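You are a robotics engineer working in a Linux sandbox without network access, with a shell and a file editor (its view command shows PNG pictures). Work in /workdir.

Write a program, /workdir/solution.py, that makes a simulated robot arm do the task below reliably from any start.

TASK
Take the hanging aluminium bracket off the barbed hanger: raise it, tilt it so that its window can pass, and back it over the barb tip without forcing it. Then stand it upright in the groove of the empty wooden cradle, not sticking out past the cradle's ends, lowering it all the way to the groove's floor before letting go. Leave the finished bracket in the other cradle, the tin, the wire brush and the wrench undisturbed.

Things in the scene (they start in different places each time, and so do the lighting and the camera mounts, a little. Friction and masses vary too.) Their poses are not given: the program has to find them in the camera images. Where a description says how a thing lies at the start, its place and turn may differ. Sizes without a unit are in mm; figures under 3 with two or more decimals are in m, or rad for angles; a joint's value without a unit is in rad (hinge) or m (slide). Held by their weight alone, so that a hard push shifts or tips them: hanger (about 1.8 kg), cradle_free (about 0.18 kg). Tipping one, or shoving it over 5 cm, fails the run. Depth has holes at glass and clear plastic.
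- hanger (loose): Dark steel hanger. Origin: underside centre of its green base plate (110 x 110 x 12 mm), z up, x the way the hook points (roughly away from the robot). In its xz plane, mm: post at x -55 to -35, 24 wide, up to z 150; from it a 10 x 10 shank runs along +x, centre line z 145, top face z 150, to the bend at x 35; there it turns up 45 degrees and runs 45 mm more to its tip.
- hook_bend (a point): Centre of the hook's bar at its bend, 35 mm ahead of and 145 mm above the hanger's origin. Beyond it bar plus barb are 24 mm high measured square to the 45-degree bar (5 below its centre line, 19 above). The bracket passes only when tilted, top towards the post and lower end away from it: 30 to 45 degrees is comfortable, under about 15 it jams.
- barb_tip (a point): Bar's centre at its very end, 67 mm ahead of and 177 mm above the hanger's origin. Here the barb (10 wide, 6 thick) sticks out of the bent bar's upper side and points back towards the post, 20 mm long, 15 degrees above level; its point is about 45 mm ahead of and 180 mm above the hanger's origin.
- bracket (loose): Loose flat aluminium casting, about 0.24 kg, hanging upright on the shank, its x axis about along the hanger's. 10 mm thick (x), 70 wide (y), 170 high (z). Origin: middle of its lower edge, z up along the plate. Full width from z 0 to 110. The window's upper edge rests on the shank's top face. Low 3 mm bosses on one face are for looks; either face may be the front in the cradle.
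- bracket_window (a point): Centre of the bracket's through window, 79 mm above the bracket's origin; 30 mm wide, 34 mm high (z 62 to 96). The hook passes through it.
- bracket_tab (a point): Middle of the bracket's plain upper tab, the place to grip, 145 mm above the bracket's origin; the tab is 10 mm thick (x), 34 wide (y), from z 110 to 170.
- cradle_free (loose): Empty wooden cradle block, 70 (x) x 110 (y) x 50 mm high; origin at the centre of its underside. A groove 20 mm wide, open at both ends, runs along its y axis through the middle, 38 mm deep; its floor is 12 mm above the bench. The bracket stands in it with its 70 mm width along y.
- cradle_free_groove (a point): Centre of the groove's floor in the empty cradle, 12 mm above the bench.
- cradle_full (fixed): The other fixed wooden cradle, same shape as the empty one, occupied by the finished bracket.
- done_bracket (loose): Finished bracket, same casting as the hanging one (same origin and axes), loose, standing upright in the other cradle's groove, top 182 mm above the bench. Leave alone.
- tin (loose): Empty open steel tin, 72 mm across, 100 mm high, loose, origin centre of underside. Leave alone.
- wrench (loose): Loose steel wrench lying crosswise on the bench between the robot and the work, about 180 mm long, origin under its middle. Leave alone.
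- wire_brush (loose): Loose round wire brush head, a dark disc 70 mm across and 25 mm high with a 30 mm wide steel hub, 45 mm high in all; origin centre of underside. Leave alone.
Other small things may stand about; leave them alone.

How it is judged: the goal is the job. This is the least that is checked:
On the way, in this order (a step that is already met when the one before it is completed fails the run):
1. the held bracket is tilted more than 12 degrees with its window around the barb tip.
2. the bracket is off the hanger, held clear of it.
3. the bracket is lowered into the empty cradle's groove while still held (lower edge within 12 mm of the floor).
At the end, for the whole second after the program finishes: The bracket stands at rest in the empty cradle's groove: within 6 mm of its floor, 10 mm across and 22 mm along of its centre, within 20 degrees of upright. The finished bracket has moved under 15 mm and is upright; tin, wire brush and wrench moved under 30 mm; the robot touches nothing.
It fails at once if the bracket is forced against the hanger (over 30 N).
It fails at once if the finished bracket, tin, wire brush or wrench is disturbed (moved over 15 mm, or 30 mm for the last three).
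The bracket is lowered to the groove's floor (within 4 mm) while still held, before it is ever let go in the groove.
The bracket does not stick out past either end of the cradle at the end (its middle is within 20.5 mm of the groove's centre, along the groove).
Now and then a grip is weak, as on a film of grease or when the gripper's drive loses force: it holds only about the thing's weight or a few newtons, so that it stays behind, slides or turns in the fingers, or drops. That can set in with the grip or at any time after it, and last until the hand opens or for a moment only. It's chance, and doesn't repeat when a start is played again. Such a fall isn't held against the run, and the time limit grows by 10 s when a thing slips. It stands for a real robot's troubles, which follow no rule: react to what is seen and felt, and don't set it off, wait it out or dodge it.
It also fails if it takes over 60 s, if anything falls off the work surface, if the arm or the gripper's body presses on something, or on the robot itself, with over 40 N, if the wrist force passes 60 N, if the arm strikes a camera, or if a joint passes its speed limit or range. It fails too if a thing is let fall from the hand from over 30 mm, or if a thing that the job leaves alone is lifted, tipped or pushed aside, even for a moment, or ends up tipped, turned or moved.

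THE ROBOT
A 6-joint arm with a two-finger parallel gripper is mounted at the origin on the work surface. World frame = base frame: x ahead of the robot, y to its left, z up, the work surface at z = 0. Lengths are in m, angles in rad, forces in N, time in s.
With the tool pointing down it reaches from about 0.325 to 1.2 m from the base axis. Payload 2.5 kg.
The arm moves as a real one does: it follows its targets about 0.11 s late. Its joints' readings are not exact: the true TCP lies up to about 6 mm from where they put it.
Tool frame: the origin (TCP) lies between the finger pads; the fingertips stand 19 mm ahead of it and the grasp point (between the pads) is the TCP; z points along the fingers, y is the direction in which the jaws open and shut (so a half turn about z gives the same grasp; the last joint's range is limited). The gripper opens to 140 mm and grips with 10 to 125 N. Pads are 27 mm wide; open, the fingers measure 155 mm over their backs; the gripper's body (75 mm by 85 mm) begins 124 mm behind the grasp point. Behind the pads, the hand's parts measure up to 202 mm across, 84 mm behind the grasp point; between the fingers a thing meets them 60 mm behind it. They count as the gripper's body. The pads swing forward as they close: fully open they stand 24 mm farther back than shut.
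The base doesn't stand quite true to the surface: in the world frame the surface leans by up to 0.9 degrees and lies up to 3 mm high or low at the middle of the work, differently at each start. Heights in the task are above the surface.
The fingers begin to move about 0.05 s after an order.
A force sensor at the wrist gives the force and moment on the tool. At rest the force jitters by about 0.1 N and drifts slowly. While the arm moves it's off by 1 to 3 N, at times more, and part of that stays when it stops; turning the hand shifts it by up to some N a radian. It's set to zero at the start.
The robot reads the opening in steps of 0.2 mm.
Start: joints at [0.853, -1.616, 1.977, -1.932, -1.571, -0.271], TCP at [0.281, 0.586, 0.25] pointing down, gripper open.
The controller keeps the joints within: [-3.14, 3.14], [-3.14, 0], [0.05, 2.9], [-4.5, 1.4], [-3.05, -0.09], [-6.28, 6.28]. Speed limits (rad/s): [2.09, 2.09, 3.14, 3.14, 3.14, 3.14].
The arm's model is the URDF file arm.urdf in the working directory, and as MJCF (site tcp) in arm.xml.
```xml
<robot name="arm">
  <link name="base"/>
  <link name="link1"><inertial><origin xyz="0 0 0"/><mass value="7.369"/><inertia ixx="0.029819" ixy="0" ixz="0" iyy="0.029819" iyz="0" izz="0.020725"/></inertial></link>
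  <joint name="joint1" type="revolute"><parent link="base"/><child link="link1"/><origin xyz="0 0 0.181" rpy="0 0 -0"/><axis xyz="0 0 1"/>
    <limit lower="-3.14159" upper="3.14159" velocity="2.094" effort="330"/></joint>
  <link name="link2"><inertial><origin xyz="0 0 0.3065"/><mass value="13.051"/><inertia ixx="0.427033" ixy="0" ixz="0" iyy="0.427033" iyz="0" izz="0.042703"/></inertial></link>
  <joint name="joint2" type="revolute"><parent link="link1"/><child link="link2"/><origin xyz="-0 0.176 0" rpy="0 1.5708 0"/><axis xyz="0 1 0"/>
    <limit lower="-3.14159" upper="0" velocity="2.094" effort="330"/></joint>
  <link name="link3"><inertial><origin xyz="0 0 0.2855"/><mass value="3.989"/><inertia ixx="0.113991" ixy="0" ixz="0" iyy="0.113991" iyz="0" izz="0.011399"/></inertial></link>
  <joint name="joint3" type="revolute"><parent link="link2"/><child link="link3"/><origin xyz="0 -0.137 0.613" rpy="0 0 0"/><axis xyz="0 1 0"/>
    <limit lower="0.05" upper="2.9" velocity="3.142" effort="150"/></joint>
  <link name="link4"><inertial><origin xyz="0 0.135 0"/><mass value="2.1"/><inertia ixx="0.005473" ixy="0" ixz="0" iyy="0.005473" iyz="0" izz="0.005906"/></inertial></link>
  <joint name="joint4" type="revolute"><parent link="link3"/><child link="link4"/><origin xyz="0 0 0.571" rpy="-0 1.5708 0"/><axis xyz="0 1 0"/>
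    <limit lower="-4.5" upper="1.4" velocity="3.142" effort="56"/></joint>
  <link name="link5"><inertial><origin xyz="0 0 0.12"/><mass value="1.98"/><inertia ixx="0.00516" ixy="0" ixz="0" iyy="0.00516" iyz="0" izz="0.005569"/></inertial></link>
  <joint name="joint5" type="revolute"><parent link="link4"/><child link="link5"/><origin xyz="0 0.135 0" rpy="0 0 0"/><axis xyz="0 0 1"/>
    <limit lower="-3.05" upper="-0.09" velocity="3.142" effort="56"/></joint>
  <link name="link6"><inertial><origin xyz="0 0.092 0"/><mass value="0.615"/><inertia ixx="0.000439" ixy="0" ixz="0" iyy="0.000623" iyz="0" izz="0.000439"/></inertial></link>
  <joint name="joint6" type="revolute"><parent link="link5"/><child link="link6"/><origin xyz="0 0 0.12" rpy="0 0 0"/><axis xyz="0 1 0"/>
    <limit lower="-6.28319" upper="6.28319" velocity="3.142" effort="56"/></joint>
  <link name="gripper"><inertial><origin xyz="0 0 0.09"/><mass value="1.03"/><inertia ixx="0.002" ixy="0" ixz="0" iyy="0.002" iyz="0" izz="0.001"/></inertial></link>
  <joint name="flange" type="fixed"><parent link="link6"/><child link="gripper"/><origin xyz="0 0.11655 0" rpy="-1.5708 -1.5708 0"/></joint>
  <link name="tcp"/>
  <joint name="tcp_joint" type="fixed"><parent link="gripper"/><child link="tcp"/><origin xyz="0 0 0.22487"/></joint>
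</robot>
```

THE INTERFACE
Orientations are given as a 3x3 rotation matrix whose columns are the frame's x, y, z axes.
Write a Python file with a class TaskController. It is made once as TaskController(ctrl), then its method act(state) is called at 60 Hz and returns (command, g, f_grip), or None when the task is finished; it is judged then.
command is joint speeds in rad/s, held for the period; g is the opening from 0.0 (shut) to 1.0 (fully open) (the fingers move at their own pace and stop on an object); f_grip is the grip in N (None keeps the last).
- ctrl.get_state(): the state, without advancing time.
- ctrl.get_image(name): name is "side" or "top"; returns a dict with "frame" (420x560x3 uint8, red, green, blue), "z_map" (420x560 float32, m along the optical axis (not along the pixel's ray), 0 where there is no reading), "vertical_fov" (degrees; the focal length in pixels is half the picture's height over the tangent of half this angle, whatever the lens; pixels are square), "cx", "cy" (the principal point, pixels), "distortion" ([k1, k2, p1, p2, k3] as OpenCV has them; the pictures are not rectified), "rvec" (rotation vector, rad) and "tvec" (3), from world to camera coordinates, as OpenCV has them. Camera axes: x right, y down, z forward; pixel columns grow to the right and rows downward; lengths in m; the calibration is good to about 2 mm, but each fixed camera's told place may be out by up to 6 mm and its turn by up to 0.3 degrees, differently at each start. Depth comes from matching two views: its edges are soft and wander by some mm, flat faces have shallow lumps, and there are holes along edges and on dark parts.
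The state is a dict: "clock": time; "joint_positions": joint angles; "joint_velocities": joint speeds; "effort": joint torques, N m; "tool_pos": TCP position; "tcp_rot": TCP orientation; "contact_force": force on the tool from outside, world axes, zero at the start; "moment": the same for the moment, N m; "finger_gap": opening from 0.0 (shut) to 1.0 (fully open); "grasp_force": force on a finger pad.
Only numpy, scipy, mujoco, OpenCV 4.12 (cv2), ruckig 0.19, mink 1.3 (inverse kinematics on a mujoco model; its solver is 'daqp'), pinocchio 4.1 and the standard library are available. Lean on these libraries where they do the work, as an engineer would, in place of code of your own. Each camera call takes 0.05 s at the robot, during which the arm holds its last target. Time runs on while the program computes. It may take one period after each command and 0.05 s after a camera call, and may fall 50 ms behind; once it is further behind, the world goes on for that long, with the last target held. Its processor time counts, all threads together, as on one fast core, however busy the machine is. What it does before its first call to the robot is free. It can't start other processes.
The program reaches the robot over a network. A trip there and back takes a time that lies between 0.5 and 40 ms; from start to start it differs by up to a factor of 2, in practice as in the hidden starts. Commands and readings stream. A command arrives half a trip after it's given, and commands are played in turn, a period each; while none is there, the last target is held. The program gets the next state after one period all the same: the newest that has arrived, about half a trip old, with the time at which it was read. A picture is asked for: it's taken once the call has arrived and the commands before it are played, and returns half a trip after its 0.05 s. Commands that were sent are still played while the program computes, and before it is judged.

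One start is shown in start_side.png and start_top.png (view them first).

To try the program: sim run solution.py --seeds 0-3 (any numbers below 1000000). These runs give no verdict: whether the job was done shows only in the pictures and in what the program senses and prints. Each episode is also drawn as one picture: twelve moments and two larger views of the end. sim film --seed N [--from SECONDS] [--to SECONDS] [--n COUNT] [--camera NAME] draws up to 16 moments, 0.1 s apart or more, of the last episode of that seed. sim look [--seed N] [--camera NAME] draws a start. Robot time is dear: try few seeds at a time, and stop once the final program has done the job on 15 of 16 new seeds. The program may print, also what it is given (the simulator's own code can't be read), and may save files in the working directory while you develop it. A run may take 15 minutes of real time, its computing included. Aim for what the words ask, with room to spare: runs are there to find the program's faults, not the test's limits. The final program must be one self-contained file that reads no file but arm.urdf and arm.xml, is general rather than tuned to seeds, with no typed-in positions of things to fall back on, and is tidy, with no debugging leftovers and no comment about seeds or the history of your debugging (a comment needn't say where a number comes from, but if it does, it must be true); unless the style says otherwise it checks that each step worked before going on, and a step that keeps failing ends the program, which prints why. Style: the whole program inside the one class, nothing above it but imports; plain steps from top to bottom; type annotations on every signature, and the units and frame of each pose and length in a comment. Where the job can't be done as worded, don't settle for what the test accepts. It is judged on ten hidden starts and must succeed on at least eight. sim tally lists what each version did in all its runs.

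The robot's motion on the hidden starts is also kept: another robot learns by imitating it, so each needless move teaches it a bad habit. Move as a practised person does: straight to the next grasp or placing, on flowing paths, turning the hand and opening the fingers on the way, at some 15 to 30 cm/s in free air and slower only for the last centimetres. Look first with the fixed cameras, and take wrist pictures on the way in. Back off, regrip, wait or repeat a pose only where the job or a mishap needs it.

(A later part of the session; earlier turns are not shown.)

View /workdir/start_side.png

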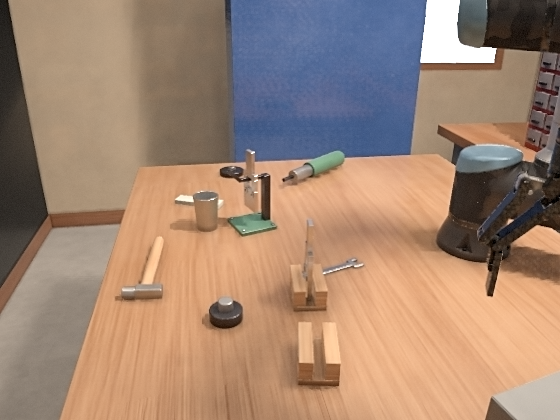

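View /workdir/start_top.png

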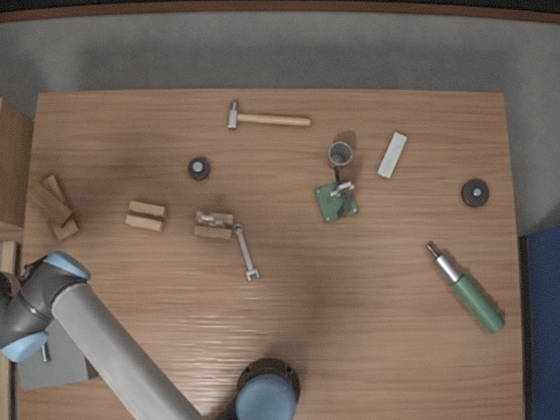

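```bash
cd /workdir && wc -l solution.py && cat solution.py | sed -n 1,480p
```

```bash
cd /workdir && sed -n 481,1000p solution.py
```

```text
918 solution.py
from collections import deque
from collections.abc import Callable, Generator
from types import SimpleNamespace
from typing import Any

import cv2
import mink
import mujoco
import numpy as np
from scipy.interpolate import BSpline
from scipy.ndimage import uniform_filter1d
from scipy.optimize import approx_fprime, least_squares
from scipy.spatial.transform import Rotation


class TaskController:
    """Takes the bracket off the barbed hanger and stands it in the empty cradle.

    Units are m, rad, N and s unless a comment says otherwise. A pose is a 4x4 matrix, in the world frame
    unless a comment names another. Hanger, cradle and bracket have the frames that the task gives them.
    The bench frame is the world frame leant and shifted so that z = 0 is the work surface.
    The hand frame has its origin at the TCP, x across the jaws and z back towards the wrist.
    """

    Steps = Generator[np.ndarray, None, Any]  # yields joint targets (rad), one per period
    Way = list[tuple[np.ndarray, float]]  # control points of a path: hand pose, speed there (m/s)
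    Term = Callable[[np.ndarray], np.ndarray]  # residuals as a function of the unknowns

    RATE = 60  # Hz
    JOINT_SPEED = 0.7 * np.array([2.09, 2.09, 3.14, 3.14, 3.14, 3.14])  # rad/s
    ACCELERATION = 0.7  # m/s^2, along a path; half as much again is allowed in bends
    FREE_SPEED = 0.3  # m/s
    STROKE = 0.14  # m, jaws fully open
    SLACK = 0.024  # m, by which the jaws are opened beyond the part they go round
    OVERLAP = 0.036  # m, the farthest the tab can slide and stay between the pads
    GRIP = 40.0  # N, on the tab's faces
    FIRM_GRIP = 100.0  # N, on a fallen bracket, whose weight twists it in the fingers
    WEIGHT = 2.35  # N, of the bracket
    TOUCH = 3.0  # N, a rise in force that means contact; more is allowed at speed
    TRIES = 4

    WINDOW, TAB = 0.079, 0.152  # m, bracket z of the window's centre and of the place gripped
    FLOOR, RIM, HOVER = 0.012, 0.050, 0.085  # m, cradle z of the groove's floor, its rim, and the last look
    LEANS = np.radians([0, 3, -3, 6, -6, 9, -9, 12, -12, 15, -15])  # ways a bracket can rest in the groove
    # Control points of the window's way off the hook: hanger x and z (m), tilt (degrees), speed (m/s).
    UNHOOK = [(0.022, 0.147, 14, 0.12), (0.036, 0.153, 29, 0.10), (0.048, 0.168, 39, 0.06),
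              (0.062, 0.182, 41, 0.06), (0.090, 0.210, 40, 0.18)]

    # Boxes in each thing's own frame: centre x, y, z (mm), half sizes x, y, z (mm), turn about y (degrees).
    BOXES = {
        "hanger": [(0, 0, 6, 55, 55, 6, 0), (-45, 0, 81, 10, 12, 69, 0), (0, 0, 145, 35, 5, 5, 0),
                   (50.9, 0, 160.9, 22.5, 5, 5, -45), (54.7, 0, 177.4, 10, 5, 3, 15)],
        "bracket": [(0, 0, 31, 5, 35, 31, 0), (0, 25, 79, 5, 10, 17, 0), (0, -25, 79, 5, 10, 17, 0),
                    (0, 0, 103, 5, 35, 7, 0), (0, 0, 140, 5, 17, 30, 0)],
        "cradle": [(0, 0, 6, 35, 55, 6, 0), (22.5, 0, 31, 12.5, 55, 19, 0), (-22.5, 0, 31, 12.5, 55, 19, 0)],
    }
    # The unknowns that the pictures settle, with their standard deviations beforehand (m, rad).
    UNKNOWNS = {
        "top": [0.003] * 3 + [0.0022] * 3 + [0.003],  # camera's shift and turn in its own frame, depth scale error
        "side": [0.003] * 3 + [0.0022] * 3 + [0.003],
        "bench": [0.002, 0.009, 0.009],  # height at mid-work, lean about world x and y
        "joints": [0.003] * 6,  # true angle less reading
        "hanger": [0.03, 0.03, 0.3],  # x, y, yaw in the bench frame
        "cradle": [0.03, 0.03, 0.3],
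        "bracket": [0.01] * 3 + [0.1] * 3,  # shift and turn from its seat, in its own axes, about the tab
    }
    # Maps of the bench: cell size (m), bench x and y of the first cell (m), cells along x and y.
    CELL, MAP_ORIGIN, MAP_SIZE = 0.003, np.array([0.2, -0.63]), (256, 420)

    def __init__(self, ctrl: Any) -> None:
        self.ctrl = ctrl
        cv2.setNumThreads(1)
        model = mujoco.MjModel.from_xml_path("arm.xml")
        self.arm = mink.Configuration(model)
        self.tool_task = mink.FrameTask("tcp", "site", position_cost=1.0, orientation_cost=0.3)
        self.joint_limits = [mink.ConfigurationLimit(model, min_distance_from_limits=0.03)]
        self.hand_in_tool = self.pose(rx=np.pi / np.sqrt(2), ry=np.pi / np.sqrt(2))  # also its own inverse

        ends = np.cumsum([len(spread) for spread in self.UNKNOWNS.values()])
        self.slot = {name: slice(end - len(spread), end) for (name, spread), end in zip(self.UNKNOWNS.items(), ends)}
        self.scale = np.concatenate(list(self.UNKNOWNS.values()))
        self.belief, self.covariance = np.zeros(len(self.scale)), np.diag(self.scale ** 2)
        self.shapes = {name: self.make_shape(boxes) for name, boxes in self.BOXES.items()}
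        self.support, self.seat = "hanger", np.eye(4)  # what carries the bracket; the tab's pose in that frame
        self.first_top: SimpleNamespace | None = None
        self.obstacles = np.zeros(self.MAP_SIZE, np.float32)  # m above the bench

        self.state: dict[str, Any] = {}
        self.forces: deque[np.ndarray] = deque(maxlen=3)  # N, world axes
        self.target: np.ndarray | None = None  # rad, joint target last sent
        self.trail: list[np.ndarray] = []  # rad, joint targets of the last move
        self.opening, self.grip = self.STROKE, self.GRIP  # m and N, as ordered
        self.width, self.held_gap = 0.010, 0.0  # m, of the part gripped, and the (flexed) jaws' reading on it
        self.before_grip: tuple[Any, ...] = ()  # support, seat, belief, covariance and hand pose
        self.weakest = 0.0  # N, least force on a pad since the last grip
        self.steps = self.job()

    def act(self, state: dict[str, Any]) -> tuple[np.ndarray, float, float] | None:
        self.state = state
        self.forces.append(np.array(state["contact_force"]))
        self.weakest = min(self.weakest, state["grasp_force"])
        if self.target is None:
            self.target = np.array(state["joint_positions"])
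        target = next(self.steps, None)
        if target is None:
            return None
        speeds, self.target = (target - self.target) * self.RATE, target
        return speeds, self.opening / self.STROKE, self.grip

    # ------------------------------------------------------------------ the job

    def job(self) -> Steps:
        """A step that goes wrong raises RuntimeError; the job then goes on from wherever the bracket is."""
        home, lowered = self.aimed_hand(), False
        for _ in range(self.TRIES):
            try:
                if not self.holding():
                    if np.linalg.norm(self.aimed_hand()[:3, 3] - home[:3, 3]) > 0.03:
                        yield from self.stand_back(home)
                    self.survey()
                    if lowered and self.support == "cradle" and self.standing():
                        break
                    yield from self.pick_up()
                yield from self.carry()
                yield from self.set_down()
                lowered = True
                yield from self.let_go()
                break
            except RuntimeError as mishap:
                print(f"{self.state['clock']:.1f} s: {mishap}")
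                yield from self.wait(0.1)
        else:
            print(f"Giving up after {self.TRIES} tries.")
            return
        print(f"{self.state['clock']:.1f} s: the bracket stands in the cradle.")

    def pick_up(self) -> Steps:
        """Brings the fingers to the bracket, checking their aim on the way in, and gets a firm hold of it."""
        fallen = self.support == "bench"
        grasp, self.width = self.slanting_grasp() if fallen else (self.tab_grasp(), 0.010)
        on_bracket = np.linalg.inv(self.place("bracket")) @ grasp  # bracket frame
        self.opening = self.width + self.SLACK
        self.grip = self.FIRM_GRIP if fallen else self.GRIP
        if (yield from self.move(self.arch([], [(grasp @ self.pose(z=0.054), 0.2)], self.hand_points()))):
            raise RuntimeError("the hand met something on its way to the bracket")
        yield from self.wait(0.1)
        self.look_at_fingers()
        grasp = self.place("bracket") @ on_bracket
        if (yield from self.move([(grasp @ self.pose(z=0.042), 0.12), (grasp, 0.01 if fallen else 0.06)])):
            raise RuntimeError("the fingers met something beside the bracket")
        yield from self.take_hold()

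    def take_hold(self) -> Steps:
        """Grips the bracket between the open fingers, afresh if the grip proves weak."""
        for attempt in range(3):
            self.before_grip = self.support, self.seat, self.belief.copy(), self.covariance.copy(), self.aimed_hand()
            if (yield from self.grip_and_raise(watch_slide=attempt == 0)):
                return
            if not self.holding():
                raise RuntimeError("the bracket slipped out of the fingers")
            yield from self.put_back()
        raise RuntimeError("the bracket will not stay in the fingers")

    def put_back(self) -> Steps:
        """Sets the raised bracket down where it was gripped and opens the fingers round it."""
        self.support, self.seat, self.belief, self.covariance, grasp = self.before_grip
        yield from self.move([(grasp, 0.015)])
        yield from self.move_fingers(self.width + self.SLACK / 2, 0.1)
        yield from self.wait(0.1)
        yield from self.move([(grasp, 0.05)])

    def grip_and_raise(self, watch_slide: bool) -> Steps:
        """Closes on the bracket, raises it a little and returns whether it came along."""
        yield from self.move_fingers(self.width + 0.008, 0.10)
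        unloaded = self.force()[2]
        yield from self.move_fingers(self.width - 0.010, 0.08)
        self.opening = 0.0
        yield from self.wait(0.1 * self.grip / self.GRIP)
        self.held_gap = self.gap()
        if not self.width - 0.00015 * self.grip < self.held_gap < self.width + 0.004:
            raise RuntimeError(f"the fingers closed to {1000 * self.held_gap:.0f} mm, not on the bracket")
        lift = 0.02 if self.support == "bench" else 0.01  # m
        self.take_in_hand()
        self.weakest = self.grip
        yield from self.move([(self.pose(z=lift) @ self.aimed_hand(), 0.08)], guarded=False)
        yield from self.wait(0.1)
        slide = self.look_at_bracket(lift * watch_slide)
        yield from self.wait(0.05)
        weight = unloaded - self.force()[2]
        if self.holding() and weight > 0.4 * self.WEIGHT and slide == 0 and self.weakest > self.grip / 2:
            return True
        print(f"Weak grip (squeezing {self.weakest:.0f} N, carrying {weight:.1f} N, slid {1000 * slide:.0f} mm).")
        return False

    def carry(self) -> Steps:
        """Tilts the bracket over the barb if it is on the hook, and flows on to above the groove."""
        hanger = self.place("hanger")
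        window = self.place("bracket") @ self.pose(z=self.WINDOW)
        to_hand = np.linalg.inv(window) @ self.place("fingers")  # the hand in the window's frame
        if self.on_hook():
            start = (np.linalg.inv(hanger) @ window)[:3, 3]
            lead = [(hanger @ self.pose(x, 0, z, ry=-np.radians(tilt)) @ to_hand, speed)
                    for x, z, tilt, speed in self.UNHOOK if x > start[0] + 0.004]
        else:
            lead = [(self.pose(z=0.04) @ self.aimed_hand(), 0.15)]
        pivot = np.linalg.inv(to_hand)[:3, 3]
        load = self.apply(np.linalg.inv(to_hand) @ self.pose(z=-self.WINDOW), self.shapes["bracket"].points[::3])
        way = self.arch(lead, [(self.over_groove(self.HOVER), 0.15)], np.vstack([load, self.hand_points()]), pivot)
        if (yield from self.move(way, pivot)):
            if self.on_hook():
                yield from self.hang_back()
                raise RuntimeError("the bracket caught on the hook")
            raise RuntimeError("the bracket met something on the way")

    def set_down(self) -> Steps:
        """Lowers the bracket until the groove's floor takes its weight."""
        yield from self.wait(0.1)
        slide = self.look_at_bracket(self.OVERLAP)
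        for across in (0.0, 0.006, -0.006, 0.012, -0.012):  # m, cradle x; all but the first follow a miss
            # Heights of the lower edge (m, cradle z) and speeds (m/s): slow at the rim and at the floor.
            stations = [(self.RIM + 0.010, 0.06), (self.RIM - 0.002, 0.03), (self.FLOOR + 0.016, 0.04),
                        (self.FLOOR + 0.003, 0.008), (self.FLOOR + 0.001, 0.008), (self.FLOOR - 0.008 - slide, 0.008)]
            if across:
                yield from self.move([(self.over_groove(self.RIM + 0.012, across), 0.05)], guarded=False)
            hanging = self.force()[2]
            while way := [(self.over_groove(z, across), speed) for z, speed in stations if z < self.foot_height() - 0.001]:
                touched = yield from self.move(way)
                if (yield from self.ease_off(hanging)):
                    break
                if not touched:
                    raise RuntimeError("felt no floor under the bracket")
            if self.foot_height() > self.FLOOR + 0.02:  # stopped early: by the rim, or because it slid down
                slide += self.look_at_bracket(self.OVERLAP - slide)
            if self.state["grasp_force"] < 0.3:
                self.support = "cradle"
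                raise RuntimeError("the bracket slipped out of the fingers")
            if self.foot_height() < self.RIM - 0.005:
                return
            print("The bracket landed on the groove's rim: shifting.")
            yield from self.move([(self.pose(z=0.008) @ self.aimed_hand(), 0.05)], guarded=False)
        raise RuntimeError("the bracket does not enter the groove")

    def let_go(self) -> Steps:
        """Opens gently, draws the hand off the tab and checks that the bracket was left standing."""
        y = self.relative("bracket", "cradle")[1, 3]  # m along the groove
        self.opening = self.held_gap - 0.001
        self.reseat("cradle", self.in_groove(y, 0), [0.003, 0.003, 0.001, 0.01, 0.03, 0.03])
        yield from self.move_fingers(self.width + 0.004, 0.03)
        yield from self.move_fingers(self.width + self.SLACK, 0.20)
        yield from self.move([(self.aimed_hand() @ self.pose(z=0.08), 0.2)], guarded=False)
        view = self.photograph("side", 1)
        clarity = self.choose_seat([view], [self.in_groove(y, lean) for lean in self.LEANS])
        shifts = (0, 0.024, -0.024, 0.032, -0.032)  # m along the groove: in place, or sticking out
        self.choose_seat([view], [self.pose(y=shift) @ self.seat for shift in shifts], crosswise=True)
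        if clarity < 0.35 or not self.standing():
            raise RuntimeError("the bracket is not seen standing upright in the groove")

    def hang_back(self) -> Steps:
        """Retraces the way along the hook and grips afresh; if the bracket comes to rest sooner, leaves it there."""
        way_back = self.trail[-7::-1]  # the arm had not yet reached the last few targets
        for target in way_back[:15]:
            yield from self.drive(target)
        freed = self.force()[2]
        for target in way_back[15:]:
            if self.force()[2] - freed > self.TOUCH or not self.holding():
                self.support = "hanger"
                return
            yield from self.drive(target)
        yield from self.put_back()
        view = self.photograph("side", 1)
        slot = self.slot["hanger"]
        self.covariance[slot, slot] += np.diag([0.005, 0.005, 0.01]) ** 2  # the snag may have dragged the hanger
        prior = self.belief.copy(), self.covariance
        for reach in (7, 1):  # pixels
            self.covariance = self.fit([self.edge_term(view, "hanger", reach)], *prior)
        yield from self.take_hold()

    def stand_back(self, home: np.ndarray) -> Steps:
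        """Takes the empty hand out of the cameras' way, to the hand pose `home`."""
        self.support = "bench"
        self.opening = max(self.gap(), self.width + self.SLACK)
        yield from self.wait(0.3)
        clear = self.aimed_hand() @ self.pose(z=0.07)
        above = self.pose(z=max(0.02, 0.32 - clear[2, 3])) @ clear
        yield from self.move(self.arch([(clear, 0.15), (above, 0.25)], [(home, 0.2)], self.hand_points()), guarded=False)
        yield from self.wait(0.15)

    # ------------------------------------------------------------------ what is felt and believed

    def force(self) -> np.ndarray:
        """Force on the hand (N, world axes), lightly smoothed."""
        return np.mean(self.forces, axis=0)

    def gap(self) -> float:
        """Opening of the jaws (m)."""
        return self.state["finger_gap"] * self.STROKE

    def holding(self) -> bool:
        return self.support == "fingers" and self.gap() > self.held_gap - 0.004

    def on_hook(self) -> bool:
        x, y, z = (self.relative("bracket", "hanger") @ self.pose(z=self.WINDOW))[:3, 3]  # m, the window's centre
        return -0.04 < x < 0.075 and abs(y) < 0.02 and 0.12 < z < 0.2

    def foot_height(self) -> float:
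        """Height of the bracket's origin above the bench (m)."""
        return self.relative("bracket", "bench")[2, 3]

    def standing(self) -> bool:
        bracket = self.relative("bracket", "cradle")
        return bracket[2, 2] > np.cos(np.radians(7)) and abs(bracket[1, 3]) < 0.016

    def place(self, thing: str, unknowns: np.ndarray | None = None) -> np.ndarray:
        """Pose of a thing for these values of the unknowns (by default, those believed)."""
        x = self.belief if unknowns is None else unknowns
        if thing == "fingers":
            return self.hand_at(self.state["joint_positions"] + x[self.slot["joints"]])
        values = x[self.slot[thing]]
        if thing == "bench":
            return self.pose(0.6, 0, *values) @ self.pose(-0.6)
        if thing == "bracket":
            return self.place(self.support, x) @ self.seat @ self.pose(*values) @ self.pose(z=-self.TAB)
        return self.place("bench", x) @ self.pose(values[0], values[1], rz=values[2])

    def relative(self, thing: str, frame: str) -> np.ndarray:
        """Believed pose of a thing in another's frame."""
        return np.linalg.inv(self.place(frame)) @ self.place(thing)

    def in_groove(self, y: float, lean: float) -> np.ndarray:
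        """Seat (cradle frame) of a bracket on the groove's floor, `y` (m) along it and leaning by `lean` (rad)."""
        return self.pose(0, y, self.FLOOR, ry=lean) @ self.pose(z=self.TAB)

    def reset(self, name: str, values: Any, spread: Any) -> None:
        """Forgets some unknowns and starts them afresh, with these standard deviations."""
        slot = self.slot[name]
        self.belief[slot] = values
        self.covariance[slot, :] = self.covariance[:, slot] = 0
        self.covariance[slot, slot] = np.diag(np.square(spread))

    def reseat(self, support: str, seat: np.ndarray, spread: list[float]) -> None:
        """The bracket's tab is now at about the pose `seat` in the frame of `support`."""
        self.support, self.seat = support, seat
        self.reset("bracket", 0, spread)

    def take_in_hand(self) -> None:
        """The jaws centre the bracket and square it to the pads; otherwise it stays where it was."""
        seat = self.relative("bracket", "fingers") @ self.pose(z=self.TAB)  # hand frame
        jaw_axis = np.argmax(abs(seat[0, :3]))
        free = np.r_[np.arange(3) != jaw_axis, np.arange(3) == jaw_axis]
        normal = seat[:3, jaw_axis]
        seat[:3, :3] = Rotation.align_vectors([np.sign(normal[0]), 0, 0], normal)[0].as_matrix() @ seat[:3, :3]
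        seat[0, 3] = 0

        def offset(x: np.ndarray) -> np.ndarray:
            off = np.linalg.inv(self.place("fingers", x) @ seat) @ self.place("bracket", x) @ self.pose(z=self.TAB)
            return np.r_[off[:3, 3], cv2.Rodrigues(off[:3, :3])[0].ravel()] * free

        slot, change = self.slot["bracket"], np.eye(len(self.belief))
        change[slot] = approx_fprime(self.belief, offset, 1e-4)
        self.covariance = change @ self.covariance @ change.T
        self.covariance[slot, slot] += np.diag([0.0005] * 3 + [0.004] * 3) ** 2
        self.support, self.seat, self.belief[slot] = "fingers", seat, 0

    # ------------------------------------------------------------------ looking

    def survey(self) -> None:
        """Finds bench, hanger, cradle and bracket: roughly in the top view, then by their edges in both views."""
        top, side = self.photograph("top", 3), self.photograph("side", 1)
        benches = [self.bench_term(top), self.bench_term(side)]
        self.fit(benches, self.belief, self.covariance)
        arm = (top.depth > 0) & (top.depth < 0.75 * np.median(top.depth))
        top.depth[cv2.dilate(np.uint8(arm), np.ones((13, 13))) > 0] = 0
        points = self.on_bench(top, self.cloud(top, 1))
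        points = points[points[:, 2] < 0.28]
        heights = self.height_map(points)

        self.find_hanger(top, points, heights)
        self.find("cradle", heights / self.RIM, lambda x, y: (x < 0.035) * (y < 0.055) * np.where(x < 0.01, 0.24, 1),
                  (0.045, 0.065), 90, 0.35)

        self.shapes.pop("fingers", None)
        mean, covariance = self.belief.copy(), self.covariance
        self.fit(benches + [self.edge_term(top, thing, 4, 0.08) for thing in ("hanger", "cradle")], mean, covariance)
        for reach, turn in ((7, 0.0), (2, 0.06)):  # pixels, rad
            self.fit(benches + [self.edge_term(top, "hanger", 1, turn), self.edge_term(top, "cradle", 1),
                                self.edge_term(side, "hanger", reach, turn)], mean, covariance)
        self.choose_seat([top, side], self.find_bracket(top, points), favour=0.0)
        self.first_top = self.first_top or top
        mean[self.slot["bracket"]], covariance = 0, self.covariance
        for reach in (2, 1, 0) if self.support != "bench" else (4, 2, 2, 1, 0):
            terms = [self.edge_term(view, thing, reach, 0.02 * reach) for view in (top, side) for thing in self.BOXES]
            self.covariance = self.fit(benches + terms, mean, covariance)
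        if self.support == "bench" and self.choose_seat([top, side], [self.seat]) < 0.55:
            raise RuntimeError("cannot make out how the fallen bracket lies")
        self.map_obstacles(heights)

    def map_obstacles(self, heights: np.ndarray) -> None:
        """Maps what is in the way (m): hanger and cradle by their shapes, the rest from the measured `heights`."""
        outlines = {thing: self.height_map(self.apply(self.relative(thing, "bench"), shape.points))
                    for thing, shape in self.shapes.items()}
        known = cv2.dilate(np.uint8(np.max(list(outlines.values()), axis=0) > 0), np.ones((9, 9))) > 0
        others = np.where(known | (heights < 0.02), 0, np.minimum(1.4 * heights, 0.19))  # soft depth lowers thin things
        self.obstacles = cv2.dilate(np.max([others, outlines["hanger"], outlines["cradle"]], axis=0), np.ones((3, 3)))

    def find(self, thing: str, picture: np.ndarray, pattern: Callable[[np.ndarray, np.ndarray], np.ndarray],
             extent: tuple[float, float], turn: int, tolerance: float) -> None:
        """Matches pattern(|x|, |y|) within `extent` (m, thing's frame) to a bench map, for yaws up to `turn` degrees."""
        picture = cv2.pyrDown(np.float32(picture))
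        u, v = np.mgrid[-32:33, -32:33] * self.CELL
        found = []
        for yaw in np.radians(np.arange(-turn, turn, 5)):
            x, y = abs(u * np.cos(yaw) + v * np.sin(yaw)), abs(v * np.cos(yaw) - u * np.sin(yaw))
            mask = np.float32((x < extent[0]) & (y < extent[1]))[::2, ::2]
            template = cv2.pyrDown(np.float32(pattern(x, y))) * mask
            misfit = cv2.filter2D(picture ** 2, -1, mask) - 2 * cv2.filter2D(picture, -1, template)
            least, _, (column, row), _ = cv2.minMaxLoc(misfit)
            centre = self.MAP_ORIGIN + 2 * self.CELL * np.array([row, column])  # m, bench frame
            found.append((1 + least / (template ** 2).sum(), *centre, yaw))
        misfit, *best = min(found)
        if self.first_top is None and misfit > tolerance:
            raise RuntimeError(f"cannot find the {thing}")
        before = self.belief[self.slot[thing]].copy()  # kept at a later look, unless the thing was clearly shoved
        trusted = self.first_top is None or (misfit < tolerance and 0.008 < np.linalg.norm(best[:2] - before[:2]) < 0.06)
        self.reset(thing, best if trusted else before, self.UNKNOWNS[thing])

    def find_hanger(self, top: SimpleNamespace, points: np.ndarray, heights: np.ndarray) -> None:
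        """The hanger is a green square under something tall. `points`: bench frame; `heights`: their map (m)."""
        red, green, blue = np.moveaxis(self.colour_map(top, 0.012), -1, 0)
        paint = np.where((green > 1.12 * red) & (green > 1.03 * blue), 1, np.where(red > 1.2 * blue, 0, 0.4))
        paint *= cv2.dilate(np.uint8(heights > 0.12), np.ones((45, 45)))
        self.find("hanger", paint, lambda x, y: (x < 0.055) * (y < 0.055), (0.067, 0.067), 45, 0.55)
        x, y, z = abs(self.apply(self.relative("bench", "hanger"), points)).T
        along, across = (((z > 0.1) & (0.042 < a) & (a < 0.07) & (b < 0.015)).sum() for a, b in ((x, y), (y, x)))
        if across > 2 * along:  # the plate is square: post and hook tell its sides apart
            self.belief[self.slot["hanger"]][2] -= np.copysign(np.pi / 2, self.belief[self.slot["hanger"]][2])

    def find_bracket(self, top: SimpleNamespace, points: np.ndarray) -> list[np.ndarray]:
        """Likely seats of the bracket: on the hook, in the groove or where it fell. `points`: bench frame."""
        def around(thing: str, lowest: float) -> np.ndarray:
            local = self.apply(self.relative("bench", thing), points[points[:, 2] > lowest])
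            return local[np.linalg.norm(local[:, :2], axis=1) < 0.085]  # m, the thing's frame

        shoulders, upper = around("hanger", 0.1), around("cradle", 0.09)
        shoulders = shoulders[(abs(shoulders[:, 1]) > 0.02) & (shoulders[:, 0] > -0.035)]
        if len(shoulders) > 8:
            x = np.median(shoulders[:, 0])
            perched = x > 0.044  # on top of the barb
            seats = [self.pose(x + shift, 0, 0.054 + 0.03 * perched + self.TAB, rz=yaw)
                     for shift in np.arange(-5, 6) * 0.002 for yaw in (-0.05, 0, 0.05)]
            lean = 0.004 if self.first_top is None else 0.04  # rad; once disturbed it may hang askew at the bend
            self.reseat("hanger", seats[0], [0.005, 0.003, 0.004 if perched else 0.0003, 0.01, lean, 0.04])
        elif len(upper) > 8:
            y = np.median(upper[:, 1])
            seats = [self.in_groove(y + shift, lean) for shift in (0, -0.008, 0.008) for lean in self.LEANS]
            self.reseat("cradle", seats[0], [0.005, 0.01, 0.001, 0.01, 0.04, 0.08])
        elif self.first_top is not None:
            seats = self.find_fallen(top)
        else:
            raise RuntimeError("cannot find the bracket")
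        return seats

    def find_fallen(self, top: SimpleNamespace) -> list[np.ndarray]:
        """Likely seats (bench frame) of a fallen bracket: the largest grey or raised patch that is new in the picture."""
        (red, green, blue), before = np.moveaxis(top.colour, -1, 0), self.first_top
        grey = (red < 1.25 * blue) & (green < 1.12 * red) & (np.linalg.norm(top.colour - before.colour, axis=2) > 22)
        rows, columns = np.nonzero((top.depth > 0) & (grey | (top.depth < before.depth - 0.02)))
        if len(rows) < 100:
            raise RuntimeError("cannot find the bracket")
        seen = self.on_bench(top, self.rays(top, np.c_[columns, rows]) * top.depth[rows, columns, None])
        x, y, _ = abs(self.apply(self.relative("bench", "cradle"), seen)).T
        seen = seen[grey[rows, columns] | (x > 0.04) | (y > 0.06)]  # a nudged cradle is new too
        on_map = self.height_map(np.c_[seen[:, :2], np.ones(len(seen))]) > 0
        labels = cv2.connectedComponents(np.uint8(on_map))[1][self.cells(seen)]
        sizes = np.bincount(labels, weights=(labels > 0) & (seen[:, 2] > -0.02), minlength=1)  # pixels
        if sizes.max() < 100:
            raise RuntimeError("cannot find the bracket")
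        seen = seen[labels == sizes.argmax()]

        def seat_at(middle: np.ndarray, normal: np.ndarray, upward: np.ndarray, height: float) -> np.ndarray:
            seat = self.pose(*(middle + (self.TAB - height) * upward))  # `middle` is the bracket's point at z `height`
```

```text
            seat[:3, :3] = np.c_[normal, np.cross(upward, normal), upward]
            return seat

        raised = seen[seen[:, 2] > 0.02] * [1, 1, 0]
        if len(raised) > 100 and np.linalg.eigvalsh(np.cov(raised[:, :2].T))[0] < 0.011 ** 2:  # on its long edge
            centre = raised.mean(axis=0)
            long, short, _ = np.linalg.svd(raised - centre, full_matrices=False)[2]
            middle = centre + long * np.mean(np.percentile((raised - centre) @ long, [2, 98])) + [0, 0, 0.035]
            self.reseat("bench", np.eye(4), [0.01, 0.01, 0.02, 0.15, 0.1, 0.1])
            return [seat_at(middle + a * short + b * long, short, end * long, 0.085)
                    for end in (1, -1) for a in np.arange(-3, 4) * 0.003 for b in np.arange(-3, 4) * 0.005]

        centre = seen.mean(axis=0)
        normal = np.linalg.svd(seen - centre, full_matrices=False)[2][2]
        normal *= np.sign(normal[2])
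        flat = centre[2] < 0.014
        if flat:
            centre[2], normal = 0.010, np.array([0.0, 0.0, 1.0])
        eye = self.on_bench(top, np.zeros(3))
        face = eye + (seen - eye) * ((centre - eye) @ normal / ((seen - eye) @ normal))[:, None]
        centre = face.mean(axis=0)
        upward = np.linalg.svd(face - centre, full_matrices=False)[2][0]
        upward *= np.sign((((face - centre) @ upward) ** 3).sum())  # the narrow tab skews the outline its way
        self.reseat("bench", np.eye(4), [0.002, 0.02, 0.02, 0.2, 0.02, 0.03] if flat else [0.006, 0.02, 0.02, 0.2, 0.1, 0.1])
        return [seat_at(centre - 0.005 * normal, normal, upward, 0.072)]  # the outline's centroid is at z 0.072

    def look_at_fingers(self) -> tuple[SimpleNamespace, np.ndarray, np.ndarray]:
        """Ties the hand to the scene with a side picture. Returns it, and the belief and covariance before it."""
        view = self.photograph("side", 1)
        gap = max(self.gap(), self.width - 0.0015)
        middle, back = 500 * gap + 4.3, 1000 * self.pads_back(gap)  # mm, hand x and z
        self.shapes["fingers"] = self.make_shape([box for side in (1, -1) for box in (
            (side * middle, 0, 13.5 + back, 3.75, 13.5, 32.5, 0), (side * (middle + 6.75), 0, 30 + back, 3, 8, 16, 0))])
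        slot = self.slot["joints"]
        self.covariance[slot, slot] += 0.0008 ** 2 * np.eye(6)
        prior = self.belief.copy(), self.covariance
        for reach in (6, 1) if self.support == "fingers" else (7, 2, 0):
            self.covariance = self.fit([self.edge_term(view, "fingers", reach)], *prior)
        return view, *prior

    def look_at_bracket(self, most: float) -> float:
        """Ties the held bracket to the scene. Returns how far, up to `most` (m), it had slid in the fingers."""
        slot = self.slot["bracket"]
        if self.grip == self.FIRM_GRIP:  # picked up from the bench, it can sag about the jaws' axis
            self.covariance[slot, slot] += np.diag(np.r_[[0.001] * 3, 0.03 * self.seat[0, :3]] ** 2)
        view, *prior = self.look_at_fingers()
        fingers = self.edge_term(view, "fingers", 0)
        self.fit([fingers, self.edge_term(view, "bracket", 2, lengthwise=True)], *prior)
        if not self.on_hook():  # it may also have turned about the jaws' axis
            turns = np.outer(np.radians([0, 8, -8, 14, -14, 20, -20]), self.seat[0, :3])
            self.choose_seat([view], [self.seat @ self.pose(0, 0, 0, *turn) for turn in turns], favour=0.04)
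        seats = [self.seat @ self.pose(z=-slide) for slide in np.r_[0, 0.002, 0.006:most + 0.001:0.002]]
        self.choose_seat([view], seats, crosswise=True)
        slide = float(np.linalg.norm(self.seat[:3, 3] - seats[0][:3, 3]))
        if slide < 0.004:
            self.seat, slide = seats[0], 0.0
        self.covariance = self.fit([fingers, self.edge_term(view, "bracket", 0)], *prior)
        return slide

    def choose_seat(self, views: list[SimpleNamespace], seats: list[np.ndarray], favour: float = 0.05,
                    crosswise: bool = False) -> float:
        """Adopts the seat whose edges show best and returns how well (0 to 1); the first has a lead of `favour`.
        With `crosswise`, only the edges across the bracket's z count."""
        scores = np.zeros(len(seats))
        for index, seat in enumerate(seats):
            self.seat = seat
            for view in views:
                edges = self.edges(view, "bracket", 1)
                weight = edges.weight * (1 - crosswise * abs(edges.tangents[:, 2]))
                scores[index] += edges.contrast[:, 1:-1].max(axis=1) @ weight / max(weight.sum(), 1) / len(views)
        best = np.argmax(scores + favour * (np.arange(len(seats)) == 0))
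        self.seat = seats[best]
        return scores[best]

    def fit(self, terms: list[Term], mean: np.ndarray, covariance: np.ndarray) -> np.ndarray:
        """Moves the belief to the robust best fit of the terms and the prior; returns the fit's covariance."""
        whiten = np.linalg.inv(np.linalg.cholesky(covariance))

        def residuals(x: np.ndarray) -> np.ndarray:
            errors = np.concatenate([term(x) for term in terms])
            return np.r_[np.sign(errors) * np.sqrt(np.log1p(4 * errors ** 2) / 4), whiten @ (x - mean)]

        result = least_squares(residuals, self.belief, x_scale=self.scale, max_nfev=4)
        self.belief = result.x
        return np.linalg.inv(result.jac.T @ result.jac)

    def bench_term(self, view: SimpleNamespace) -> Term:
        """Heights above the bench of depth readings that lie on it."""
        local = self.cloud(view, 10)
        x, y, z = self.on_bench(view, local).T
        local = local[(x > 0.3) & (x < 0.9) & (abs(y) < 0.5) & (abs(z) < 0.025)]
        return lambda unknowns: self.on_bench(view, local, unknowns)[:, 2] / 0.01

    def edge_term(self, view: SimpleNamespace, thing: str, reach: int, turn: float = 0.0,
                  lengthwise: bool = False) -> Term:
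        """Distances (pixels) of a thing's edges from those in the picture, sought up to `reach` pixels away
        and up to `turn` (rad) about the vertical. With `lengthwise`, only the edges along the thing's z count."""
        edges = self.edges(view, thing, int(1.5 * reach + 40 * turn) + 3)
        if lengthwise:
            edges.weight *= abs(edges.tangents[:, 2])
        rows, contrast = np.arange(len(edges.at)), edges.contrast
        shifts = np.mgrid[-reach:reach + 0.1:0.5, -reach:reach + 0.1:0.5].reshape(2, -1).T
        points = self.apply(self.place(thing), edges.points)
        turned = self.pixels(view, points + np.cross([0, 0, turn], points - points.mean(axis=0)))
        swings = np.outer(np.linspace(-1, 1, 9 if turn else 1), ((turned - edges.at) * edges.normal).sum(axis=1))
        guesses = (swings[:, None] + shifts @ edges.normal.T).reshape(-1, len(rows))  # pixels across each edge
        columns = (np.rint(4 * guesses).astype(int) + len(edges.steps) // 2).clip(0, len(edges.steps) - 1)
        scores = contrast[rows, columns] @ edges.weight * np.tile(1 - 0.002 * (shifts ** 2).sum(axis=1), len(swings))
        off = edges.steps - guesses[scores.argmax(), :, None]
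        peaks = (contrast >= np.roll(contrast, 1, 1)) & (contrast > np.roll(contrast, -1, 1)) & (contrast > 0.2)
        merit = peaks * contrast * np.exp(-off ** 2 / 2) * (abs(off) < 1.8)
        best = merit.argmax(axis=1)
        found = merit[rows, best] > 0
        if found.sum() < 15:
            return lambda unknowns: np.zeros(0)
        hits = (edges.at + edges.steps[best, None] * edges.normal)[found]
        planes = np.cross(self.rays(view, hits), self.rays(view, hits + edges.along[found]))  # through the camera
        trust = np.sqrt(contrast[rows, best] * edges.weight)[found]
        planes *= (view.focal * trust / np.linalg.norm(planes, axis=1))[:, None]
        points = edges.points[found]

        def term(unknowns: np.ndarray) -> np.ndarray:
            seen = self.apply(self.camera(view, unknowns) @ self.place(thing, unknowns), points)
            return (seen * planes).sum(axis=1) / seen[:, 2]

        return term

    def edges(self, view: SimpleNamespace, thing: str, span: int) -> SimpleNamespace:
        """A thing's visible edge points, and the picture's contrast up to `span` pixels across each."""
        shape, pose = self.shapes[thing], self.place(thing)
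        points = self.apply(pose, shape.points)
        eye = np.linalg.inv(self.camera(view, self.belief))[:3, 3]
        visible = np.ones(len(points), bool)
        for other in self.shapes:
            to_boxes, halves = self.shapes[other].to_boxes @ np.linalg.inv(self.place(other)), self.shapes[other].halves
            for to_box, half in zip(to_boxes, halves - 1e-5):
                start = self.apply(to_box, points)
                ray = self.apply(to_box, eye) - start
                one, two = (half - start) / ray, (-half - start) / ray
                visible &= np.minimum(one, two).max(axis=1).clip(0) > np.maximum(one, two).min(axis=1)
        at = self.pixels(view, points)
        depth = cv2.remap(view.depth, np.float32(at[None]), None, cv2.INTER_NEAREST)[0]
        visible &= (depth == 0) | (depth > self.apply(self.camera(view, self.belief), points)[:, 2] - 0.06)
        visible[0] = True  # OpenCV takes no empty arrays
        points, tangents, at = points[visible], shape.tangents[visible], at[visible]
        along = self.pixels(view, points + 0.003 * tangents @ pose[:3, :3].T) - at
        length = np.linalg.norm(along, axis=1)
        along /= length[:, None]
        normal = along[:, ::-1] * [1, -1]
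        steps = np.arange(-4 * span - 2, 4 * span + 3) / 4  # pixels
        grid = at[:, None] + steps[:, None] * normal[:, None]
        strip = np.mean([cv2.remap(view.colour, np.float32(grid + k * along[:, None]), None, cv2.INTER_CUBIC)
                         for k in (-0.5, 0.5)], axis=0)
        hue = 150 * strip / (strip.mean(axis=2, keepdims=True) + 15)  # changes at a thing's edge, hardly at a shadow's
        strip = np.dstack([strip, hue])
        slope = np.linalg.norm(strip[:, 4:] - strip[:, :-4], axis=2)
        return SimpleNamespace(points=shape.points[visible], tangents=tangents, at=at, along=along, normal=normal,
                               steps=steps[2:-2], contrast=slope / (slope + 20), weight=length / length.max())

    # ------------------------------------------------------------------ cameras and maps

    def photograph(self, name: str, count: int) -> SimpleNamespace:
        """The mean of `count` pictures, with the camera's calibration."""
        shots = [self.ctrl.get_image(name) for _ in range(count)]
        shot, depths = shots[0], np.array([shot["z_map"] for shot in shots])
        focal = shot["frame"].shape[0] / 2 / np.tan(np.radians(shot["vertical_fov"]) / 2)  # pixels
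        return SimpleNamespace(
            name=name, focal=focal, lens=np.array(shot["distortion"], float), told=self.pose(*shot["tvec"], *shot["rvec"]),
            matrix=np.array([[focal, 0, shot["cx"]], [0, focal, shot["cy"]], [0, 0, 1]]),
            colour=np.mean([shot["frame"] for shot in shots], axis=0, dtype=np.float32),
            depth=np.float32(depths.sum(axis=0) / np.maximum((depths > 0).sum(axis=0), 1)))

    def camera(self, view: SimpleNamespace, unknowns: np.ndarray) -> np.ndarray:
        """The world's pose in the camera's frame."""
        return self.pose(*unknowns[self.slot[view.name]][:6]) @ view.told

    def pixels(self, view: SimpleNamespace, points: np.ndarray) -> np.ndarray:
        """Columns and rows of world points."""
        seen = self.apply(self.camera(view, self.belief), points)
        return cv2.projectPoints(seen, np.zeros(3), np.zeros(3), view.matrix, view.lens)[0][:, 0]

    @staticmethod
    def rays(view: SimpleNamespace, pixels: np.ndarray) -> np.ndarray:
        """Camera-frame directions, with z = 1, through pixels (column, row)."""
        flat = cv2.undistortPoints(np.float64(pixels).reshape(-1, 1, 2), view.matrix, view.lens)[:, 0]
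        return np.c_[flat, np.ones(len(flat))]

    def cloud(self, view: SimpleNamespace, stride: int) -> np.ndarray:
        """Camera-frame points of every `stride`-th depth reading."""
        rows, columns = np.array(np.nonzero(view.depth[::stride, ::stride])) * stride
        return self.rays(view, np.c_[columns, rows]) * view.depth[rows, columns, None]

    def on_bench(self, view: SimpleNamespace, local: np.ndarray, unknowns: np.ndarray | None = None) -> np.ndarray:
        """Depth points moved from the camera's frame to the bench frame."""
        x = self.belief if unknowns is None else unknowns
        depth_scale = 1 + x[self.slot[view.name]][6]
        return self.apply(np.linalg.inv(self.camera(view, x) @ self.place("bench", x)), local * depth_scale)

    def cells(self, points: np.ndarray) -> tuple[np.ndarray, np.ndarray]:
        """Map rows and columns of bench-frame points; those off the map go to its border."""
        index = np.rint((points[:, :2] - self.MAP_ORIGIN) / self.CELL).astype(int).clip(0, np.array(self.MAP_SIZE) - 1)
        return index[:, 0], index[:, 1]

    def height_map(self, points: np.ndarray) -> np.ndarray:
        """Map of the greatest height (m) of bench-frame points; empty cells take their neighbours'."""
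        heights = np.full(self.MAP_SIZE, -1, np.float32)
        np.maximum.at(heights, self.cells(points), np.float32(points[:, 2]))
        heights[[0, -1]] = heights[:, [0, -1]] = 0
        return np.where(heights > -1, heights, cv2.dilate(heights, np.ones((3, 3)))).clip(0)

    def colour_map(self, view: SimpleNamespace, height: float) -> np.ndarray:
        """Map of the colours seen in the plane `height` (m) above the bench."""
        coarse = self.MAP_ORIGIN + self.CELL * np.moveaxis(np.indices(self.MAP_SIZE), 0, -1)[::4, ::4]
        points = np.c_[coarse.reshape(-1, 2), np.full(coarse[..., 0].size, height)]
        at = np.float32(self.pixels(view, self.apply(self.place("bench"), points)).reshape(coarse.shape))
        at = cv2.warpAffine(at, 4 * np.eye(2, 3), self.MAP_SIZE[::-1], borderMode=cv2.BORDER_REPLICATE)
        return cv2.remap(view.colour, at, None, cv2.INTER_LINEAR)

    # ------------------------------------------------------------------ planning

    def tab_grasp(self) -> np.ndarray:
        """Hand pose with the pads on the faces of an upright or leaning bracket's tab."""
        support = self.place(self.support)
        grasp = self.place("bracket") @ self.pose(z=self.TAB)
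        lean = (support[:3, :3].T @ grasp[:3, 2])[0]
        grasp[:3, :3] = (support @ self.pose(ry=lean))[:3, :3]
        return grasp

    def slanting_grasp(self) -> tuple[np.ndarray, float]:
        """Hand pose for a fallen bracket, slanted so that it can be stood upright, and the width gripped (m)."""
        bracket = self.place("bracket")
        x, y, z = bracket[:3, :3].T
        flat = abs(x[2]) > 0.7
        jaws, up = (y, x) if flat else (x, y)
        jaws, up = jaws * np.copysign(1, jaws[0]), up * np.copysign(1, up[2])
        for slant in np.radians([45, 32, 20]):  # from `up` towards the tab
            for height, width in ((0.145, 0.034), (0.09, 0.070)) if flat else ((0.14, 0.010),):  # m, bracket z, width
                back = np.cos(slant) * up + np.sin(slant) * z
                corner = 0.019 * np.cos(slant) + 0.0135 * np.sin(slant)  # m from the TCP down to a pad's corner
                pads = bracket[:3, 3] + height * z + flat * (corner - 0.0025) * up
                grasp = self.pose(*(pads - self.pads_back(width) * back))
                grasp[:3, :3] = np.c_[jaws, np.cross(back, jaws), back]
                self.opening, self.width = width + self.SLACK, width
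                way_in = [grasp @ self.pose(z=distance) for distance in np.linspace(0, 0.06, 5)]
                if self.reachable(grasp) and self.clearance(way_in, self.hand_points(), 0.003) > -0.008:
                    return grasp, width
        raise RuntimeError("there is no room to grip the fallen bracket")

    def over_groove(self, height: float, across: float = 0.0) -> np.ndarray:
        """Hand pose that holds the bracket upright with its origin at cradle x `across` and cradle z `height` (m)."""
        hand = self.place("fingers")
        to_hand = np.linalg.inv(self.place("bracket")) @ hand
        seated = [self.place("cradle") @ self.pose(across, 0, self.FLOOR, rz=turn) @ to_hand for turn in (0, np.pi)]
        best = max(seated, key=lambda option: (
            self.reachable(option), self.clearance([option], self.hand_points(), 0.003) > 0, option[:3, 0] @ hand[:3, 0]))
        return self.pose(*(height - self.FLOOR) * self.place("cradle")[:3, 2]) @ best

    @staticmethod
    def reachable(hand: np.ndarray) -> bool:
        """Whether the wrist, 0.34 m behind the TCP, keeps well away from the base axis."""
        return bool(np.linalg.norm(hand[:2, 3] + 0.34 * hand[:2, 2]) > 0.27)

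    def pads_back(self, gap: float) -> float:
        """How much farther back (m) the pads stand at this gap (m) than when shut."""
        return 0.024 * ((gap - 0.01) / (self.STROKE - 0.01)) ** 2

    def hand_points(self) -> np.ndarray:
        """Points on the outside of fingers, knuckles and body (m, hand frame) at the ordered opening."""
        half = max(self.opening, self.width) / 2
        levels = [(half + 0.008, 0.014, -0.019), (half + 0.015, 0.014, 0.015), (half + 0.03, 0.018, 0.05),
                  (half / 2 + 0.055, 0.02, 0.09), (0.065, 0.04, 0.124), (0.045, 0.045, 0.17), (0.05, 0.05, 0.22)]
        return np.array([(i * x, j * y, z) for x, y, z in levels for i in (-1, -0.5, 0, 0.5, 1) for j in (-1, 0, 1)
                         if abs(i) == 1 or z > 0.06])

    def clearance(self, hands: Any, body: np.ndarray, margin: float) -> float:
        """Least height (m) of the hand-frame points `body` over obstacles widened by `margin` (m), at these poses."""
        size = 2 * round(margin / self.CELL) + 1
        heights = cv2.dilate(self.obstacles, cv2.getStructuringElement(cv2.MORPH_ELLIPSE, (size, size)))
        to_bench = np.linalg.inv(self.place("bench"))
        points = np.vstack([self.apply(to_bench @ hand, body) for hand in hands])
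        return float((points[:, 2] - heights[self.cells(points)]).min())

    def arch(self, lead: Way, tail: Way, body: np.ndarray, pivot: np.ndarray = np.zeros(3)) -> Way:
        """Joins `lead` to `tail` by the lowest arch on which the hand-frame points `body` clear the obstacles."""
        first, last = lead[-1][0] if lead else self.aimed_hand(), tail[0][0]
        ends = self.coordinates([first, last], pivot)
        ways = []
        for rise in np.arange(0.03, 0.25, 0.03):  # m above the tail's first point
            up, down = 0.8 * ends[0] + 0.2 * ends[1], ends[1].copy()
            down[2] += rise
            up[2] = max(ends[0, 2], down[2])
            way = lead + [(hand, self.FREE_SPEED) for hand in self.hands(np.array([up, down]), pivot)] + tail
            curve = self.curve(way, pivot)
            samples = curve(np.linspace(max(len(lead) - 0.5, 0), len(lead) + 1.9, 40))
            room = self.clearance(self.hands(samples, pivot), body, 0.02)
            if room > 0.02:
                return way
            ways.append((round(room, 2), -rise, way))
        return max(ways)[2]

    def curve(self, way: Way, pivot: np.ndarray) -> BSpline:
        """Quadratic spline from the present target, steered by the way's points: coordinates and squared speed."""
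        controls = np.c_[self.coordinates([self.aimed_hand()] + [hand for hand, _ in way], pivot),
                         np.square([way[0][1]] + [speed for _, speed in way])]
        degree = min(2, len(way))
        return BSpline(np.pad(np.arange(len(controls) - degree + 1.0), degree, mode="edge"), controls, degree)

    @staticmethod
    def coordinates(hands: list[np.ndarray], pivot: np.ndarray) -> np.ndarray:
        """World position (m) of the hand-frame point `pivot`, and the hand's yaw, pitch and roll (rad), per pose."""
        hands = np.array(hands)
        angles = np.unwrap(Rotation.from_matrix(hands[:, :3, :3]).as_euler("ZYX"), axis=0)
        return np.c_[hands[:, :3, 3] + hands[:, :3, :3] @ pivot, angles]

    @staticmethod
    def hands(coordinates: np.ndarray, pivot: np.ndarray) -> np.ndarray:
        """Hand poses back from such coordinates."""
        hands = np.tile(np.eye(4), (len(coordinates), 1, 1))
        hands[:, :3, :3] = Rotation.from_euler("ZYX", coordinates[:, 3:6]).as_matrix()
        hands[:, :3, 3] = coordinates[:, :3] - hands[:, :3, :3] @ pivot
        return hands

    # ------------------------------------------------------------------ moving

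    def move(self, way: Way, pivot: np.ndarray = np.zeros(3), guarded: bool = True) -> Steps:
        """Follows a way from rest to rest. If guarded, it stops and returns True on touching something."""
        curve = self.curve(way, pivot)
        samples = curve(np.linspace(0, curve.t[-1], 240))
        strides = np.diff(samples[:, :6], axis=0) * [1, 1, 1, 0.2, 0.2, 0.2]  # a radian counts as 0.2 m
        lengths = np.linalg.norm(strides, axis=1) + 1e-9
        distance = np.r_[0, np.cumsum(lengths)]
        bend = np.linalg.norm(np.diff(strides / lengths[:, None], axis=0), axis=1) / lengths[1:] + 1e-9  # 1/m
        squared = np.r_[0, np.minimum(samples[1:-1, 6], 1.5 * self.ACCELERATION / bend), 0]
        speeds = np.sqrt((squared + 2 * self.ACCELERATION * abs(distance - distance[:, None])).min(axis=1))
        times = np.r_[0, np.cumsum(2 * lengths / (speeds[1:] + speeds[:-1]))]
        ticks = np.arange(-3, times[-1] * self.RATE + 4) / self.RATE
        path = uniform_filter1d([np.interp(ticks, times, column) for column in samples.T], 7, mode="nearest").T

        self.trail = []
        initial = usual = self.force()
        for hand, speed in zip(self.hands(path, pivot), np.interp(ticks - 0.11, times, speeds)):
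            if self.support == "fingers" and guarded and not self.holding():
                raise RuntimeError("the bracket slipped out of the fingers")
            usual = usual + (self.force() - usual).clip(-0.025, 0.025)  # follows the sensor's slow errors
            if guarded and (np.linalg.norm(self.force() - usual) > self.TOUCH + 12 * speed
                            or np.linalg.norm(self.force() - initial) > 16):
                yield from self.drive(np.array(self.state["joint_positions"]))
                return True
            yield from self.drive(self.solve(hand))
            self.trail.append(self.target)
        return False

    def ease_off(self, hanging: float) -> Steps:
        """Yields until a support takes just the bracket's weight; returns whether one does. `hanging`: z force before (N)."""
        hand = self.aimed_hand()
        yield from self.wait(0.12)
        for tick in range(self.RATE):
            excess = self.force()[2] - hanging - self.WEIGHT
            if tick > 6 and abs(excess) < 0.8:
                return True
            hand[2, 3] += 0.0003 * excess / self.RATE
            yield from self.drive(self.solve(hand))
        return self.force()[2] - hanging > 0.5 * self.WEIGHT

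    def move_fingers(self, opening: float, speed: float) -> Steps:
        """Brings the ordered opening to `opening` (m) at `speed` (m/s)."""
        for self.opening in np.linspace(self.opening, opening, 2 + int(abs(opening - self.opening) / speed * self.RATE))[1:]:
            yield self.target

    def wait(self, seconds: float) -> Steps:
        for _ in range(round(seconds * self.RATE)):
            yield self.target

    def drive(self, target: np.ndarray) -> Steps:
        """Goes to a joint target (rad) in one period, or in as many as the joints' speed limits need."""
        periods = 1 + int((abs(target - self.target) * self.RATE / self.JOINT_SPEED).max())
        yield from np.linspace(self.target, target, periods + 1)[1:]

    def solve(self, hand: np.ndarray) -> np.ndarray:
        """Joint target (rad) near the present one that puts the hand at this pose."""
        offsets = self.belief[self.slot["joints"]]
        self.arm.update(self.target + offsets)
        self.tool_task.set_target(mink.SE3.from_matrix(hand @ self.hand_in_tool))
        for _ in range(2):
            step = mink.solve_ik(self.arm, [self.tool_task], 1.0, "daqp", damping=1e-6, limits=self.joint_limits)
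            self.arm.integrate_inplace(step, 1.0)
        return self.arm.q - offsets

    def hand_at(self, joints: np.ndarray) -> np.ndarray:
        """Hand pose at these true joint angles (rad)."""
        data = self.arm.data
        data.qpos[:] = joints
        mujoco.mj_kinematics(self.arm.model, data)
        tool = np.eye(4)
        tool[:3, :3], tool[:3, 3] = data.site("tcp").xmat.reshape(3, 3), data.site("tcp").xpos
        return tool @ self.hand_in_tool

    def aimed_hand(self) -> np.ndarray:
        """Hand pose at the joint target last sent."""
        return self.hand_at(self.target + self.belief[self.slot["joints"]])

    # ------------------------------------------------------------------ geometry

    @staticmethod
    def pose(x: float = 0, y: float = 0, z: float = 0, rx: float = 0, ry: float = 0, rz: float = 0) -> np.ndarray:
        """Pose from a position (m) and a rotation vector (rad)."""
        pose = np.eye(4)
        if rx or ry or rz:
            pose[:3, :3] = cv2.Rodrigues(np.array([rx, ry, rz], float))[0]
        pose[:3, 3] = x, y, z
        return pose

    @staticmethod
    def apply(pose: np.ndarray, points: np.ndarray) -> np.ndarray:
        """Points (m) given in the pose's frame, in the frame that the pose is given in."""
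        return points @ pose[:3, :3].T + pose[:3, 3]

    def make_shape(self, boxes: list[tuple[float, ...]]) -> SimpleNamespace:
        """Points 6 mm apart on the outer edges of a union of boxes, with the edges' directions (m, thing's frame)."""
        frames = [self.pose(*np.array(box[:3]) / 1000, ry=np.radians(box[6])) for box in boxes]
        halves = np.array(boxes)[:, 3:6] / 1000
        points, tangents, probes = [], [], []
        for frame, half in zip(frames, halves):
            for axis in range(3):
                along, a, b = np.roll(np.eye(3), -axis, axis=0)
                quadrants = np.array([a + b, a - b, b - a, -a - b])
                count = max(1, int(2 * half[axis] / 0.006) - 1)
                line = 0.006 * np.outer(np.arange(count) - (count - 1) / 2, along)
                local = (quadrants[:, None] * half + line).reshape(-1, 3)
                points.append(self.apply(frame, local))
                tangents.append(np.tile(frame[:3, axis], (len(local), 1)))
                probes.append(self.apply(frame, local[:, None] + 0.0005 * quadrants))
        to_boxes, probes = np.linalg.inv(frames), np.vstack(probes)
        filled = np.any([(abs(self.apply(to_box, probes)) < half).all(axis=-1)
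                         for to_box, half in zip(to_boxes, halves)], axis=0)
        outer = filled.sum(axis=1) == 1  # of the four quadrants round an outer edge, only one is solid
        return SimpleNamespace(to_boxes=to_boxes, halves=halves, points=np.vstack(points)[outer],
                               tangents=np.vstack(tangents)[outer])
```

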